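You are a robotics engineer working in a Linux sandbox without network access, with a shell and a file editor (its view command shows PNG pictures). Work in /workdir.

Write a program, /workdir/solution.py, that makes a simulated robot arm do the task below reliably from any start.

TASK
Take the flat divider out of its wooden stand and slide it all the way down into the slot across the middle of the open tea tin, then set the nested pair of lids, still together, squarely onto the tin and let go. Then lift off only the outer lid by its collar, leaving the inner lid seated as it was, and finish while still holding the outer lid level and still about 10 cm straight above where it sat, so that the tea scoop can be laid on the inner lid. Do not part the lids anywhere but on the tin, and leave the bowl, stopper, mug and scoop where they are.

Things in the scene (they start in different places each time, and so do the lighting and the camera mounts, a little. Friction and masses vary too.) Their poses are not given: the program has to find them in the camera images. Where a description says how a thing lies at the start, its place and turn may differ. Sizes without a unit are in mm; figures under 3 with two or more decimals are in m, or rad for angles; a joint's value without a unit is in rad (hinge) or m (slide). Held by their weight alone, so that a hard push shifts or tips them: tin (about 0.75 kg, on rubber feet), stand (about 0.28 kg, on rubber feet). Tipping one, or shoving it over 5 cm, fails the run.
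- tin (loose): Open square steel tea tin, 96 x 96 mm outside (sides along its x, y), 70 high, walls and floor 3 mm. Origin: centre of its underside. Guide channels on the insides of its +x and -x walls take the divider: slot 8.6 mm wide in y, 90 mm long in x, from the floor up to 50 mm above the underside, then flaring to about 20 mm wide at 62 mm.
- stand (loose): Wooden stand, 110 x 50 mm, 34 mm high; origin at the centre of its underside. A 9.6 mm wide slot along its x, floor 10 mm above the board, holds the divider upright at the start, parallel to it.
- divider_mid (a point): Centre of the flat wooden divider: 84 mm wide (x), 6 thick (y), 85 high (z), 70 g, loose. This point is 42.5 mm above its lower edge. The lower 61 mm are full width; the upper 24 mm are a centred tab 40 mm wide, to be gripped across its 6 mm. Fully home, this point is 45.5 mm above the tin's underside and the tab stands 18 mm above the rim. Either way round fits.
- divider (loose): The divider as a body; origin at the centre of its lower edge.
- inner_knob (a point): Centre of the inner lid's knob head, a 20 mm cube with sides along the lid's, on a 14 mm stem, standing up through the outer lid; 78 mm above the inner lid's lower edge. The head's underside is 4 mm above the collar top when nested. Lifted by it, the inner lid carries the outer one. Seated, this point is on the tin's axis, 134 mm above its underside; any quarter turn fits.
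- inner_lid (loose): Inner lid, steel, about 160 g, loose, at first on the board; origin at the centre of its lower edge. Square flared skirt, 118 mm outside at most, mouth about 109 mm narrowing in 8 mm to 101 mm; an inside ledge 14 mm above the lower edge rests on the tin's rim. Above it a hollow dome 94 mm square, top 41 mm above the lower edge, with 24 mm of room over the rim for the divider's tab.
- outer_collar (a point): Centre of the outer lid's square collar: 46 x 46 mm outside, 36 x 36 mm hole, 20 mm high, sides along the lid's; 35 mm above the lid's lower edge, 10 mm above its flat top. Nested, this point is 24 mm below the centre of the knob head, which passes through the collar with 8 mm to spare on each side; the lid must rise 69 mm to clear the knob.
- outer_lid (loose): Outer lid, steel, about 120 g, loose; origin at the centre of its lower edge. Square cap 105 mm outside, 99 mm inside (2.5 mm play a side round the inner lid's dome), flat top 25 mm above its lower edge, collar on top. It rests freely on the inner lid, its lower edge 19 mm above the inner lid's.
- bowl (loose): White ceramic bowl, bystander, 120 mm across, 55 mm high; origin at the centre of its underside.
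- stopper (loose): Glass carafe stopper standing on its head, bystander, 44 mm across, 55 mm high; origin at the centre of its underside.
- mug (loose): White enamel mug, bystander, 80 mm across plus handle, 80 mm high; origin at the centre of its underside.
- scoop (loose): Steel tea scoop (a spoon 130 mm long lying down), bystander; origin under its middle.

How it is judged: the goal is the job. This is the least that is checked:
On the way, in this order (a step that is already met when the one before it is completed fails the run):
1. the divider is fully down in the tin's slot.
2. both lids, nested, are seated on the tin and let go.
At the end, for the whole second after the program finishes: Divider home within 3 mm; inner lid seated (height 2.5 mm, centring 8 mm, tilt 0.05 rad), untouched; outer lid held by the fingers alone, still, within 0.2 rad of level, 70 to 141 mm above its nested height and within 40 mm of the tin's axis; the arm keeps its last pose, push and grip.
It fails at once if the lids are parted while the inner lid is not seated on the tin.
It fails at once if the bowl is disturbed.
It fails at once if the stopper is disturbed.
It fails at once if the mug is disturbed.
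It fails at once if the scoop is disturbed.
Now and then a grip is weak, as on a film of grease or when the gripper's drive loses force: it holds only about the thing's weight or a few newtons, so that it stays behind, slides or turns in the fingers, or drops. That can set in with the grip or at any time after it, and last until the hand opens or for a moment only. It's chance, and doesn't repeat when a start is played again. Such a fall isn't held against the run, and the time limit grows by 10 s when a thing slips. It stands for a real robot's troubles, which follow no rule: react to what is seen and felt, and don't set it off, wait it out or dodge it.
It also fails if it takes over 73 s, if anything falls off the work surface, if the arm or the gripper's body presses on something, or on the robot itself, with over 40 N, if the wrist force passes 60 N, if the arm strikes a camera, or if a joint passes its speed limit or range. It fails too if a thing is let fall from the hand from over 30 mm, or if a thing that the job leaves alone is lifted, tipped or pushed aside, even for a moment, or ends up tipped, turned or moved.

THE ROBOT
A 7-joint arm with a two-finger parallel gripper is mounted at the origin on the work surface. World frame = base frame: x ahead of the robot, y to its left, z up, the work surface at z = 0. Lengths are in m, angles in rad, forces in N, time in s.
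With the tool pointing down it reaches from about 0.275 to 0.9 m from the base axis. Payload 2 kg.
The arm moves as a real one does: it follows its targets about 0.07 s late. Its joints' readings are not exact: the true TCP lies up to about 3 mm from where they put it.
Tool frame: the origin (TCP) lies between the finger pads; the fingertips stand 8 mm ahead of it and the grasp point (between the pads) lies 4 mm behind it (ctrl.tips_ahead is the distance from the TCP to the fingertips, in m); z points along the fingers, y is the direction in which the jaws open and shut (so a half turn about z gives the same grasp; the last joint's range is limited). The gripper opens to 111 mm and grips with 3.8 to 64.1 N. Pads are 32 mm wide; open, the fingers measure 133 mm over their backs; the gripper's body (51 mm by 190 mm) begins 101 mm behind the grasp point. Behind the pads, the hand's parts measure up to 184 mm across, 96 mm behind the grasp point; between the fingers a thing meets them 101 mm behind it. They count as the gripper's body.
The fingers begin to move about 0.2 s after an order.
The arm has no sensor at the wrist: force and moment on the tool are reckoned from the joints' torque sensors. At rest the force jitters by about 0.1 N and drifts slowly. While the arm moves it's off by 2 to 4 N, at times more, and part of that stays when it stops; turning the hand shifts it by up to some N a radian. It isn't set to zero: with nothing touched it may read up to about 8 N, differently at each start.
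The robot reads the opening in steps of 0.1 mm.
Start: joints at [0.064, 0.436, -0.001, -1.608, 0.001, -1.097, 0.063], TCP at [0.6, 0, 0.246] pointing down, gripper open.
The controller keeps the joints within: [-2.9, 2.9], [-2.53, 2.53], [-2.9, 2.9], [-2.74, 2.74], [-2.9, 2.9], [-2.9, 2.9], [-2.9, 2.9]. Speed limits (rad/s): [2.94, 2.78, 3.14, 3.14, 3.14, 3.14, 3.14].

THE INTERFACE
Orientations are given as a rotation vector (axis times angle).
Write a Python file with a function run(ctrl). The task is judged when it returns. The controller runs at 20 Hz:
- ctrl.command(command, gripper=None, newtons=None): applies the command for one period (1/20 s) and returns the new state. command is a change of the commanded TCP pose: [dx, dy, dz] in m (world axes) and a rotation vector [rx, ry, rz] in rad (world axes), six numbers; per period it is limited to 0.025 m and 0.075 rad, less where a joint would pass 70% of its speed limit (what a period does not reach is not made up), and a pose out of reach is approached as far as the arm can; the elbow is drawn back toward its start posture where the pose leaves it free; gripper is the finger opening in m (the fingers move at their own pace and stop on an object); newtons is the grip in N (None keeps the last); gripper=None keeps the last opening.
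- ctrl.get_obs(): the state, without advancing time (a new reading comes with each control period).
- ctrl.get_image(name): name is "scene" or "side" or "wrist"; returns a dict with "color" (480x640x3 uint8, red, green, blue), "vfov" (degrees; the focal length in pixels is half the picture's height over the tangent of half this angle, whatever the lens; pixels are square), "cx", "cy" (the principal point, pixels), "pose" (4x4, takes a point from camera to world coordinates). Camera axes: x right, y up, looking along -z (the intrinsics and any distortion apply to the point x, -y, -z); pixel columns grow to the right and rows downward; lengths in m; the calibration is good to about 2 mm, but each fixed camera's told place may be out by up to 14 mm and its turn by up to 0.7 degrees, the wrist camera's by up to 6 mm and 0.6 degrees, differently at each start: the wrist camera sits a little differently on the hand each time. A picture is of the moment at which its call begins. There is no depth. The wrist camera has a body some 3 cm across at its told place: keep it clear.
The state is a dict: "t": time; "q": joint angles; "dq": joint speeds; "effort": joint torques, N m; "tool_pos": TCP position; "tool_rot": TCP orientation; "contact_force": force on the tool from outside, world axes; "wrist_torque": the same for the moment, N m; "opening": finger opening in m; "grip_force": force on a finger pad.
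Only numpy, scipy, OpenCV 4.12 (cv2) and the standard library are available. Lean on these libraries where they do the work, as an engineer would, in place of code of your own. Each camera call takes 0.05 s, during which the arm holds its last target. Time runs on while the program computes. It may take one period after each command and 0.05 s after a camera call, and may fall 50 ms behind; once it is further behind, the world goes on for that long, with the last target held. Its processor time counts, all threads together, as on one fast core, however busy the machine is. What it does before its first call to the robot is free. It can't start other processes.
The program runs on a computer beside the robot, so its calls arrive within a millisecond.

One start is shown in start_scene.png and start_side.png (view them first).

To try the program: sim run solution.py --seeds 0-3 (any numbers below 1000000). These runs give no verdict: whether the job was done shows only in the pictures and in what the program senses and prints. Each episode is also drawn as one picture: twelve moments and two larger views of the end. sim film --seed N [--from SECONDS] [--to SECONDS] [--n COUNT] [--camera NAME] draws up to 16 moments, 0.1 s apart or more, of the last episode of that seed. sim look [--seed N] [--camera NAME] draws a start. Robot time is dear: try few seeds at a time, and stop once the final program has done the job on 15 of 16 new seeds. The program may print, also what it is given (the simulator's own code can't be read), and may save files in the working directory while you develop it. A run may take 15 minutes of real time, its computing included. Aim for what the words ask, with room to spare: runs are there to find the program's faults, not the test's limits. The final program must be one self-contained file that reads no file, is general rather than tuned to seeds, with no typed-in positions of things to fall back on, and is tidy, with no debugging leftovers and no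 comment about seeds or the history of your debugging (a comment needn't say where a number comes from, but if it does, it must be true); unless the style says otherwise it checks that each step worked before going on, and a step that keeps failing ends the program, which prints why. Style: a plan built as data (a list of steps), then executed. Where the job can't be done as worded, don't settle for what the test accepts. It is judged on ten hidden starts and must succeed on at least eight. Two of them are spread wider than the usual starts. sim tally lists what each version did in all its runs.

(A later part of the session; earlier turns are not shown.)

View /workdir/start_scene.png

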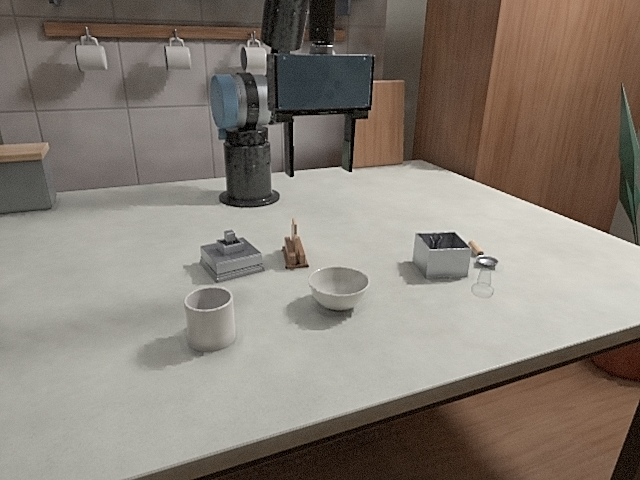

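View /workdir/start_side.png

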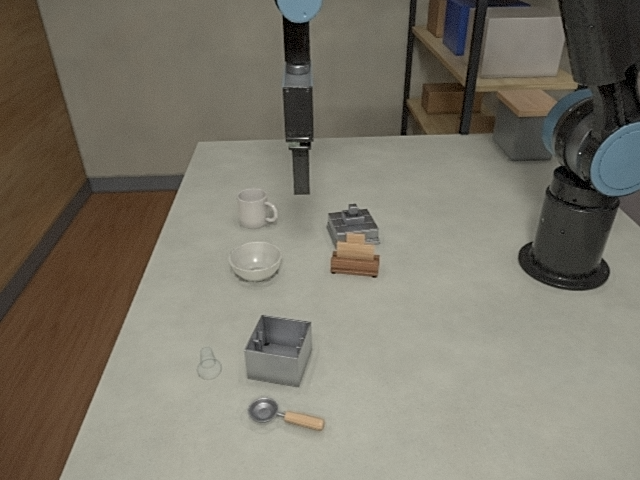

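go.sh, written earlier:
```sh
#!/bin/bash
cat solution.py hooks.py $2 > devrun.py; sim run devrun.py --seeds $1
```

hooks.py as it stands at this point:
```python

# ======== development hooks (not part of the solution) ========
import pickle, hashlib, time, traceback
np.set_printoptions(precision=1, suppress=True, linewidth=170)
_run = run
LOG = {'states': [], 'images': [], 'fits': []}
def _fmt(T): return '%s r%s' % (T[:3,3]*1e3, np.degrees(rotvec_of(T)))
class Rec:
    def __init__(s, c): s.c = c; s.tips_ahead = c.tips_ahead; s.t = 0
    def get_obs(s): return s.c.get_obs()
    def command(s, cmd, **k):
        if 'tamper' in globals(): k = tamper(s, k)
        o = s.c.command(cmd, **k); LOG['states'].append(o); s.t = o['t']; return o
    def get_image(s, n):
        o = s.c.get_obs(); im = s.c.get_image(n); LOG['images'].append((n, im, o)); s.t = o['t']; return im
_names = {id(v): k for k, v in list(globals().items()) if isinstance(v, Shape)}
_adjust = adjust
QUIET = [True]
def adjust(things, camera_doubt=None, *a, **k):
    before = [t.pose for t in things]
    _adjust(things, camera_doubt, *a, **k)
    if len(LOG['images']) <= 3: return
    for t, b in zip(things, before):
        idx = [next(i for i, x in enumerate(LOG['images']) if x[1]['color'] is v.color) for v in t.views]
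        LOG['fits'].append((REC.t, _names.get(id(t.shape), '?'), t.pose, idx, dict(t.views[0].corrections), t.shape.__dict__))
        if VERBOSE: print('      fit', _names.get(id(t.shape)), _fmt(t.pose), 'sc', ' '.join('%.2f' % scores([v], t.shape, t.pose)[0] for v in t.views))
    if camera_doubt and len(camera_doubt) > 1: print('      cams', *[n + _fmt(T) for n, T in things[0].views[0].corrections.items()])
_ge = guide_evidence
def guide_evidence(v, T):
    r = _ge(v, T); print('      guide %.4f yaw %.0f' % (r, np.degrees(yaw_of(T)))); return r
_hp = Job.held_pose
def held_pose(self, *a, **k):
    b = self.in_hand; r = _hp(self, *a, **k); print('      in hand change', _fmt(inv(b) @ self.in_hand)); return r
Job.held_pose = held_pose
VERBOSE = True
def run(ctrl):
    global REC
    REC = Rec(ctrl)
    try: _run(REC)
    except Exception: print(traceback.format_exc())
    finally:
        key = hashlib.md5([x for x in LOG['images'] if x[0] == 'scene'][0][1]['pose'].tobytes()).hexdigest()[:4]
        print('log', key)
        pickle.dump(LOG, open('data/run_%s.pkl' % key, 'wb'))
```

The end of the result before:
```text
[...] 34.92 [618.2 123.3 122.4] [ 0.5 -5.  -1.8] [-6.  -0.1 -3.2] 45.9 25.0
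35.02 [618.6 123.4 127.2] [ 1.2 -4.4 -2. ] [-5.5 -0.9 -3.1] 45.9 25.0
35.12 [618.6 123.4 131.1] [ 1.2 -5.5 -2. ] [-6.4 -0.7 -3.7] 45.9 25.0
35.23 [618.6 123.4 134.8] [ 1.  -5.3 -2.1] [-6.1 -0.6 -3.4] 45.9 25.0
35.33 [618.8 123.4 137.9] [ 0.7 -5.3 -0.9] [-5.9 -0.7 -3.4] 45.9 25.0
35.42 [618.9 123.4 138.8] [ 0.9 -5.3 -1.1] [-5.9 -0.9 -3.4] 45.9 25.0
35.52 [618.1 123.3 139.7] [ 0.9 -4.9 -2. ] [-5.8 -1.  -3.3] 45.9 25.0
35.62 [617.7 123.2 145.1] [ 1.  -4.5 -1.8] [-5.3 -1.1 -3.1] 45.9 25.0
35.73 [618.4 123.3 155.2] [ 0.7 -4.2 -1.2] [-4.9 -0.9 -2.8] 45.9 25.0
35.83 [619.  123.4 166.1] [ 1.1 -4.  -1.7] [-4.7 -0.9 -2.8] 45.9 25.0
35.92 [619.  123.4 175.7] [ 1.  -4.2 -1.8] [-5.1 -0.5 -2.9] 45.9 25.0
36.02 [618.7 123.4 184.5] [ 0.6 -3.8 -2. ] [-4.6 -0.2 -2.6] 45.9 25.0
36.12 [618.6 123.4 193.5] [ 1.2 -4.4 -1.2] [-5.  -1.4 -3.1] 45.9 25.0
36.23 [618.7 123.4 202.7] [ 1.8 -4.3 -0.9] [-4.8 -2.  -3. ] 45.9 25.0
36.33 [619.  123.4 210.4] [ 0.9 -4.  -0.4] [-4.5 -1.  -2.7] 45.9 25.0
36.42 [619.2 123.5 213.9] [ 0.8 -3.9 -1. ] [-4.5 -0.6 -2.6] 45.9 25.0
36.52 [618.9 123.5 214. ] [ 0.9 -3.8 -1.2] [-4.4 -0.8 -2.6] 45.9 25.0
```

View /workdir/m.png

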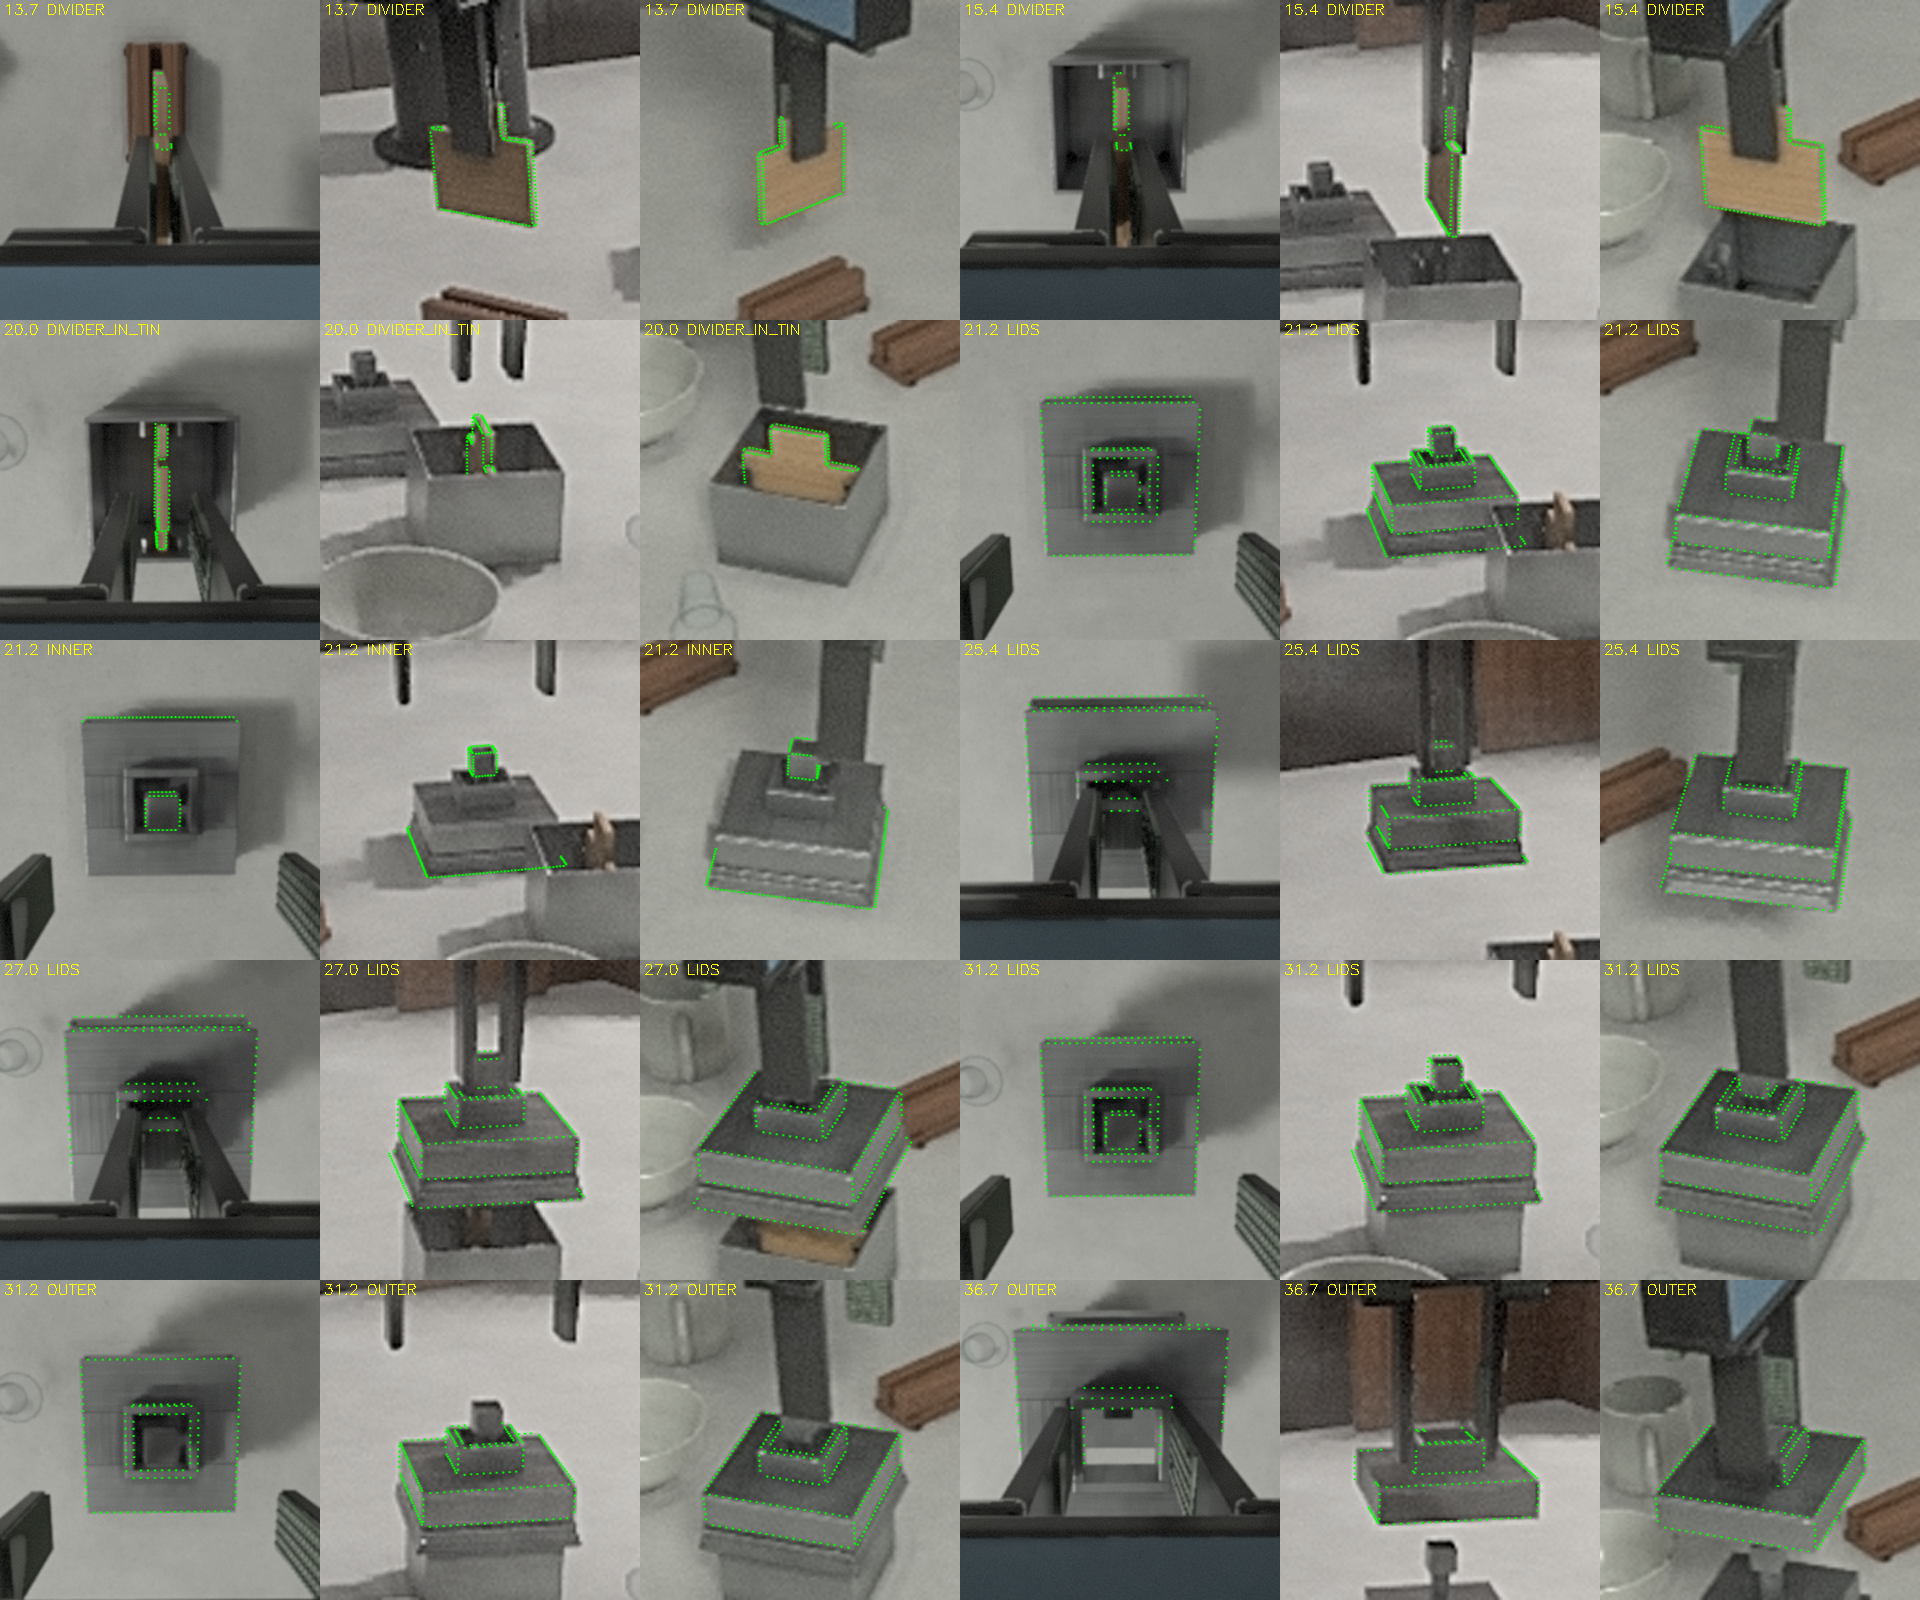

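```bash
cd /workdir; sed -i 's/^VERBOSE = True/VERBOSE = globals().get("VERBOSE", True)/' hooks.py; ./go.sh 0-6 | grep -vE "fit (TIN|STAND|INNER)|drawn"
```

```text
seed 0: ran (42.16 s, 1.26 s of it while the program computed)
  peaks (forces smoothed over 0.04 s; joint_speed as a share of its limit): {'wrist_N': 17.71, 'joint_speed': 0.5}
  printed:
      1.2 s  survey
          fit LIDS [439.4 -51.4  -1.2] r[-0.   0.  15.2] sc 0.59
          fit LIDS [439.5 -51.   -1.4] r[-0.   0.  15.2] sc 0.60
          fit LIDS [439.6 -51.1  -0.9] r[-0.   0.  14.8] sc 0.59 0.65 0.57
          cams wrist[-1.1 -2.1 -0.6] r[ 0.2 -0.1  0.4] scene[14.3 20.1  2.6] r[ 0.1 -0.5  0.1] side[ 2.6 -1.1 -6.6] r[ 0.3 -0.3  0.2]
          guide 0.1106 yaw -33
          guide 0.0166 yaw 57
          fit DIVIDER_IN_STAND [ 521.3 -171.    12. ] r[0.  0.  9.3] sc 0.56 0.65 0.35 0.38
     10.3 s  measure
     13.4 s  grip_divider
          fit DIVIDER [ 519.9 -171.2  102.1] r[0.1 0.4 9.2] sc 0.55 0.59 0.53
          in hand change [-1.2 -0.2 -4.5] r[ 0.1  0.4 -0.1]
     14.7 s  lift_divider
          fit DIVIDER [511.2 341.3 106.3] r[  0.1  -0.3 -33. ] sc 0.48 0.66 0.56
          in hand change [ 2.5 -0.   1.2] r[ 0.2 -0.2 -0.1]
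     18.7 s  carry_divider
     20.9 s  insert_divider
          fit DIVIDER_IN_TIN [508.1 344.6   1.5] r[  1.9  -0.7 -33. ] sc 0.62 0.26 0.46
     22.2 s  release_divider
          fit LIDS [440.  -51.   -0.6] r[ -0.    0.  -75.1] sc 0.59 0.64 0.56
     26.6 s  grip_lids
          fit LIDS [441.  -50.1 106.1] r[  0.6   0.6 -75.2] sc 0.57 0.62 0.60
          in hand change [-0.4  0.5 -0.6] r[-0.   0.8 -0.1]
     28.1 s  lift_lids
          fit LIDS [511.6 339.9 105.7] r[ -0.7  -2.1 -32.8] sc 0.49 0.59 0.54
          in hand change [ 3.6 -0.   0.7] r[-0.  -2.1 -0.1]
     32.0 s  carry_lids
     33.1 s  seat_lids
          fit LIDS [507.6 344.1  56.1] r[ -0.   -0.2 -32.6] sc 0.53 0.61 0.50
          fit OUTER [507.5 344.1  75.1] r[ -0.   -0.2 -32.6] sc 0.52 0.58 0.51
     34.9 s  release_lids
     38.6 s  grip_collar
          fit OUTER [509.7 343.  173.8] r[ -0.3  -1.1 -32.6] sc 0.43 0.61 0.57
          in hand change [ 2.4  0.  -2.1] r[-0.  -1.1 -0. ]
     40.7 s  lift_outer
    log 07f8
seed 1: ran (38.82 s, 1.22 s of it while the program computed)
  peaks (forces smoothed over 0.04 s; joint_speed as a share of its limit): {'wrist_N': 15.56, 'joint_speed': 0.42}
  printed:
      1.2 s  survey
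          fit LIDS [594.3 -55.    0.9] r[-0.   0.  20.1] sc 0.62
          fit LIDS [594.4 -55.    1.4] r[-0.   0.  20.1] sc 0.64
          fit LIDS [594.4 -55.    1.7] r[-0.   0.  19.8] sc 0.64 0.57 0.59
          cams wrist[ 2.9  0.1 -1.1] r[0.4 0.3 0.3] scene[11.7 -2.1 -3.4] r[ 0.4 -0.4  0. ] side[ 2.9 -0.9 -7.8] r[-0.  -0.4 -0.2]
          guide 0.0447 yaw 32
          guide 0.0090 yaw 122
          fit DIVIDER_IN_STAND [620.1 217.    9.6] r[  0.   -0.  -17.3] sc 0.44 0.64 0.43 0.49
      9.4 s  measure
     12.4 s  grip_divider
          fit DIVIDER [622.1 217.1 109.3] r[  0.1   0.  -17.4] sc 0.61 0.62 0.58
          in hand change [1.2 0.1 3. ] r[ 0.   0.1 -0.1]
     13.8 s  lift_divider
          fit DIVIDER [ 595.3 -220.1  104.2] r[-0.1  0.5 31.6] sc 0.59 0.61 0.71
          in hand change [-0.2 -0.1 -0.8] r[ 0.   0.5 -0. ]
     17.1 s  carry_divider
     19.2 s  insert_divider
          fit DIVIDER_IN_TIN [ 596.  -220.1    3. ] r[ 0.5 -1.4 31.6] sc 0.66 0.51 0.36
     20.6 s  release_divider
          fit LIDS [594.4 -55.1   1.7] r[-0.   0.  19.8] sc 0.63 0.58 0.60
     24.7 s  grip_lids
          fit LIDS [594.1 -55.5 106.2] r[-0.1  0.2 19.4] sc 0.54 0.64 0.57
          in hand change [-0.8 -0.2 -0.5] r[-0.1  0.3 -0. ]
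     26.1 s  lift_lids
          fit LIDS [ 594.7 -221.1  104. ] r[-0.   0.6 31.6] sc 0.60 0.60 0.58
          in hand change [-0.9 -0.2 -0.6] r[0.1 0.6 0. ]
     29.0 s  carry_lids
     30.1 s  seat_lids
          fit LIDS [ 595.4 -219.7   56.8] r[ 0.7 -0.2 31.7] sc 0.58 0.62 0.57
          fit OUTER [ 595.6 -219.9   76. ] r[ 0.7 -0.2 31.6] sc 0.56 0.62 0.60
     31.8 s  release_lids
     34.5 s  grip_collar
          fit OUTER [ 595.5 -219.7  174.7] r[ 0.4 -0.2 31.6] sc 0.46 0.67 0.67
          in hand change [ 0.3 -0.5  0. ] r[ 0.2 -0.4 -0. ]
     37.4 s  lift_outer
    log 2b42
seed 2: ran (37.98 s, 1.32 s of it while the program computed)
  peaks (forces smoothed over 0.04 s; joint_speed as a share of its limit): {'wrist_N': 14.95, 'joint_speed': 0.41}
  printed:
      1.2 s  survey
          fit LIDS [440.7 135.6  -2.1] r[ -0.    0.  -16.9] sc 0.57
          fit LIDS [440.6 135.4  -1.7] r[ -0.    0.  -16.9] sc 0.57
          fit LIDS [440.6 135.4  -1.1] r[ -0.   0. -17.] sc 0.58 0.61 0.52
          cams wrist[-1.9 -3.2 -2.7] r[0.2 0.1 0.1] scene[ 2.2  5.6 -0.6] r[ 0.2 -0.2  0.3] side[  7.8 -10.2   0.4] r[-0.   0.3 -0.8]
          guide 0.1668 yaw -28
          guide 0.0121 yaw 62
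          fit DIVIDER_IN_STAND [ 589.5 -243.8    9.7] r[  0.   -0.  -31.4] sc 0.56 0.64 0.38 0.35
      9.0 s  measure
     12.0 s  grip_divider
          fit DIVIDER [ 590.4 -243.5  102.4] r[ -0.4  -1.3 -31.4] sc 0.62 0.53 0.48
          in hand change [-0.2  0.4 -3.9] r[-0.  -1.2 -0. ]
     13.3 s  lift_divider
          fit DIVIDER [556.9 -20.  108.9] r[  0.3   0.2 -27.8] sc 0.57 0.58 0.49
          in hand change [ 0.4 -0.4  3.3] r[ 0.2  0.3 -0.1]
     15.8 s  carry_divider
     18.0 s  insert_divider
          fit DIVIDER_IN_TIN [555.7 -19.9   2.5] r[ -0.8   0.8 -27.5] sc 0.62 0.35 0.52
     19.3 s  release_divider
          fit LIDS [440.7 135.3  -1.3] r[ -0.    0.  -17.1] sc 0.57 0.58 0.46
     23.5 s  grip_lids
          fit LIDS [440.4 135.8 106.4] r[  0.2   0.5 -17.2] sc 0.59 0.63 0.54
          in hand change [-0.4 -0.1 -0.1] r[ 0.1  0.6 -0.1]
     24.9 s  lift_lids
          fit LIDS [557.5 -19.  105.6] r[  0.2   0.3 -27.8] sc 0.52 0.55 0.58
          in hand change [0.  0.1 0.3] r[-0.   0.4 -0. ]
     27.8 s  carry_lids
     28.9 s  seat_lids
          fit LIDS [556.7 -19.8  55. ] r[  0.5   0.3 -27.5] sc 0.59 0.56 0.56
          fit OUTER [556.6 -20.   74.1] r[  0.5   0.3 -27.8] sc 0.62 0.62 0.59
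     30.7 s  release_lids
     34.5 s  grip_collar
          fit OUTER [559.2 -21.8 173.5] r[ -0.1  -0.6 -27.8] sc 0.54 0.56 0.62
          in hand change [ 3.  -0.1 -1.3] r[ 0.1 -0.6  0. ]
     36.6 s  lift_outer
    log 4e2b
seed 3: ran (23.29 s, 1.04 s of it while the program computed)
  peaks (forces smoothed over 0.04 s; joint_speed as a share of its limit): {'wrist_N': 2.48, 'joint_speed': 0.43}
  printed:
      1.2 s  survey
          fit LIDS [465.8  13.2   0.4] r[  0.    0.  -13.6] sc 0.62
          fit LIDS [465.7  13.4   0.3] r[ -0.    0.  -13.6] sc 0.63
          fit LIDS [465.9  13.2   0.7] r[ -0.    0.  -14.3] sc 0.62 0.55 0.52
          cams wrist[1.  1.2 0.9] r[ 0.2 -0.2  0.3] scene[ 6.5  4.1 -8.3] r[ 0.6 -0.2 -0.1] side[ 0.3 -2.5 -4.6] r[-0.3 -0.1 -0.5]
          guide 0.1862 yaw 6
          guide 0.0098 yaw 96
          fit DIVIDER_IN_STAND [598.3 275.8  11.2] r[  0.   -0.  -21.3] sc 0.59 0.47 0.42 0.43
      9.4 s  measure
     12.4 s  grip_divider
          fit DIVIDER [600.3 276.2 106.2] r[ -0.2  -1.8 -21.4] sc 0.58 0.65 0.50
          in hand change [ 1.2  0.4 -1. ] r[ 0.  -1.7 -0.1]
     13.7 s  lift_divider
          fit DIVIDER [ 552.  -130.9  108.6] r[-0.2  3.4  6.2] sc 0.53 0.59 0.47
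          in hand change [-1.7  0.2  2.6] r[-0.1  3.5 -0. ]
     17.2 s  carry_divider
     19.5 s  insert_divider
          fit DIVIDER_IN_TIN [ 551.1 -129.7    9.5] r[-0.1  1.2  6.1] sc 0.60 0.31 0.42
     20.8 s  release_divider failed: the divider is not home
    log 7081
seed 4: ran (39.77 s, 1.27 s of it while the program computed)
  peaks (forces smoothed over 0.04 s; joint_speed as a share of its limit): {'wrist_N': 19.45, 'joint_speed': 0.4}
  printed:
      1.2 s  survey
          fit LIDS [626.  116.   -4.1] r[  0.    0.  -42.3] sc 0.62
          fit LIDS [626.3 115.9  -4.1] r[  0.    0.  -42.3] sc 0.64
          fit LIDS [626.4 116.   -4. ] r[  0.    0.  -42.8] sc 0.64 0.45 0.59
          cams wrist[ 0.9  3.3 -1.9] r[ 0.4 -0.3  0.3] scene[ 7.1 19.7 -4.2] r[ 0.2  0.  -0.1] side[  5.2   3.7 -17.8] r[ 0.3 -0.2  0.1]
          guide 0.1239 yaw -28
          guide 0.0098 yaw 62
          fit DIVIDER_IN_STAND [ 608.6 -300.4    9.7] r[ -0.    0.  -26.9] sc 0.50 0.57 0.43 0.40
      9.2 s  measure
     12.3 s  grip_divider
          fit DIVIDER [ 609.1 -300.3  101.9] r[  0.1   0.3 -26.9] sc 0.45 0.63 0.43
          in hand change [ 0.2  0.3 -4.9] r[0.  0.3 0.1]
     13.7 s  lift_divider
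          fit DIVIDER [543.5 -77.  108.2] r[ -0.1  -1.  -28.3] sc 0.57 0.61 0.48
          in hand change [-0.  -0.3  2.4] r[ 0.1 -0.9 -0.1]
     16.7 s  carry_divider
     19.0 s  insert_divider
          fit DIVIDER_IN_TIN [544.3 -74.4   0.7] r[  0.7  -0.  -28.4] sc 0.62 0.40 0.51
     20.3 s  release_divider
          fit LIDS [626.3 116.   -4.1] r[  0.    0.  -42.6] sc 0.65 0.45 0.60
     24.6 s  grip_lids
          fit LIDS [626.7 116.2 107. ] r[  0.1   0.2 -43. ] sc 0.56 0.60 0.59
          in hand change [0.1 0.1 0.2] r[-0.   0.3 -0.1]
     26.1 s  lift_lids
          fit LIDS [543.8 -76.1 106.6] r[  0.1  -0.  -28.2] sc 0.53 0.51 0.59
          in hand change [ 0.2 -0.1  0.9] r[ 0.1  0.  -0. ]
     29.0 s  carry_lids
     30.1 s  seat_lids
          fit LIDS [543.6 -75.4  53.3] r[  0.6   0.1 -27.8] sc 0.56 0.56 0.54
          fit OUTER [543.6 -75.6  72.3] r[  0.6   0.1 -28. ] sc 0.60 0.61 0.57
     31.8 s  release_lids
     36.1 s  grip_collar
          fit OUTER [544.4 -76.7 171.9] r[ -0.1  -0.3 -28.1] sc 0.49 0.60 0.62
          in hand change [ 1.1 -0.3 -0.6] r[ 0.  -0.3 -0.1]
     38.3 s  lift_outer
    log 909f
seed 5: ran (42.46 s, 1.21 s of it while the program computed)
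  peaks (forces smoothed over 0.04 s; joint_speed as a share of its limit): {'wrist_N': 10.75, 'joint_speed': 0.43}
  printed:
      1.2 s  survey
          fit LIDS [ 425.2 -342.6   -2. ] r[ 0.   0.  33.5] sc 0.58
          fit LIDS [ 425.3 -342.6   -1.9] r[ 0.   0.  33.7] sc 0.58
          fit LIDS [ 425.2 -342.6   -1.5] r[ 0.   0.  33.6] sc 0.57 0.57 0.65
          cams wrist[-1.6  5.2 -1.1] r[ 0.1 -0.1  0. ] scene[ 1.6 11.7  0.8] r[ 0.5  0.4 -0.1] side[  2.6  -0.7 -11.9] r[ 0.1 -0.1  0.2]
          guide 0.1362 yaw -14
          guide 0.0184 yaw 76
          fit DIVIDER_IN_STAND [634.2 -43.1   7.7] r[ -0.    0.  -45.2] sc 0.60 0.65 0.48 0.33
     10.6 s  measure
     13.6 s  grip_divider
          fit DIVIDER [635.6 -43.6 107.9] r[ -0.1  -1.  -45.2] sc 0.60 0.58 0.48
          in hand change [ 0.7 -0.   0.8] r[ 0.2 -0.8 -0. ]
     14.9 s  lift_divider
          fit DIVIDER [556.3 254.3 107.8] r[  0.3   1.6 -14.3] sc 0.63 0.60 0.58
          in hand change [-1.7 -0.   2. ] r[ 0.1  1.7 -0. ]
     18.1 s  carry_divider
     20.2 s  insert_divider
          fit DIVIDER_IN_TIN [559.2 255.4   4. ] r[  1.   -0.3 -15.4] sc 0.60 0.38 0.48
     21.5 s  release_divider
          fit LIDS [ 425.2 -343.    -1.3] r[ -0.    0.  -56.3] sc 0.61 0.57 0.66
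     26.6 s  grip_lids
          fit LIDS [ 425.6 -342.7  107. ] r[  0.4   0.2 -56.1] sc 0.55 0.60 0.63
          in hand change [-0.5 -0.6  0.2] r[ 0.2  0.4 -0.1]
     28.0 s  lift_lids
          fit LIDS [557.1 253.1 107.4] r[  0.    0.8 -14.4] sc 0.61 0.57 0.50
          in hand change [-0.5  0.   1.7] r[-0.   0.9  0. ]
     32.5 s  carry_lids
     33.4 s  seat_lids
          fit LIDS [558.2 254.3  54.9] r[ -1.1  -1.1 -14.1] sc 0.56 0.59 0.55
          fit OUTER [557.9 254.6  74. ] r[ -1.1  -1.1 -14.2] sc 0.59 0.64 0.59
     35.2 s  release_lids
     38.9 s  grip_collar
          fit OUTER [558.3 254.7 174.5] r[ -0.2  -1.1 -14.3] sc 0.62 0.72 0.57
          in hand change [ 0.2 -0.  -0.3] r[-0.1 -1.1 -0. ]
     41.0 s  lift_outer
    log 4fbf
seed 6: ran (27.73 s, 0.83 s of it while the program computed)
  peaks (forces smoothed over 0.04 s; joint_speed as a share of its limit): {'wrist_N': 26.67, 'joint_speed': 0.4}
  printed:
      1.2 s  survey
          fit LIDS [ 567.1 -328.5   -0.1] r[ 0.   0.  -5.5] sc 0.48
          fit LIDS [ 566.7 -328.7   -0.2] r[ 0.   0.  -5.6] sc 0.48
          fit LIDS [ 566.6 -328.9    0.5] r[ 0.   0.  -6.1] sc 0.47 0.57 0.59
          cams wrist[-1.4  0.   1.6] r[ 0.2 -0.2  0.2] scene[ 0.9  7.9 -2.8] r[0.5 0.3 0.2] side[-0.5 -8.  -0. ] r[-0.3 -0.2 -0.4]
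          guide 0.0649 yaw -8
          guide 0.0065 yaw 82
          fit DIVIDER_IN_STAND [624.   72.4  11.4] r[ 0.  0. 14.] sc 0.57 0.58 0.35 0.52
      9.8 s  measure
     12.9 s  grip_divider
          fit DIVIDER [623.6  72.4 107.8] r[ 0.1 -0.2 14. ] sc 0.50 0.50 0.72
          in hand change [-0.4  0.1  1. ] r[ 0.  -0.1 -0. ]
     14.2 s  lift_divider
          fit DIVIDER [443.5 137.9 106. ] r[ 0.1  0.3 -8. ] sc 0.53 0.52 0.65
          in hand change [-0.6 -0.1  0.4] r[ 0.1  0.4 -0.1]
     16.9 s  carry_divider
     19.0 s  insert_divider
          fit DIVIDER_IN_TIN [446.3 138.5   7.6] r[ 0.7 -2.3 -8.1] sc 0.40 0.25 0.30
     20.3 s  release_divider
          fit LIDS [ 566.4 -329.     0.4] r[ 0.   0.  -6.4] sc 0.48 0.59 0.58
     24.9 s  grip_lids
     25.3 s  lift_lids failed: it slipped out of the fingers
    log 0b35
7 run
```

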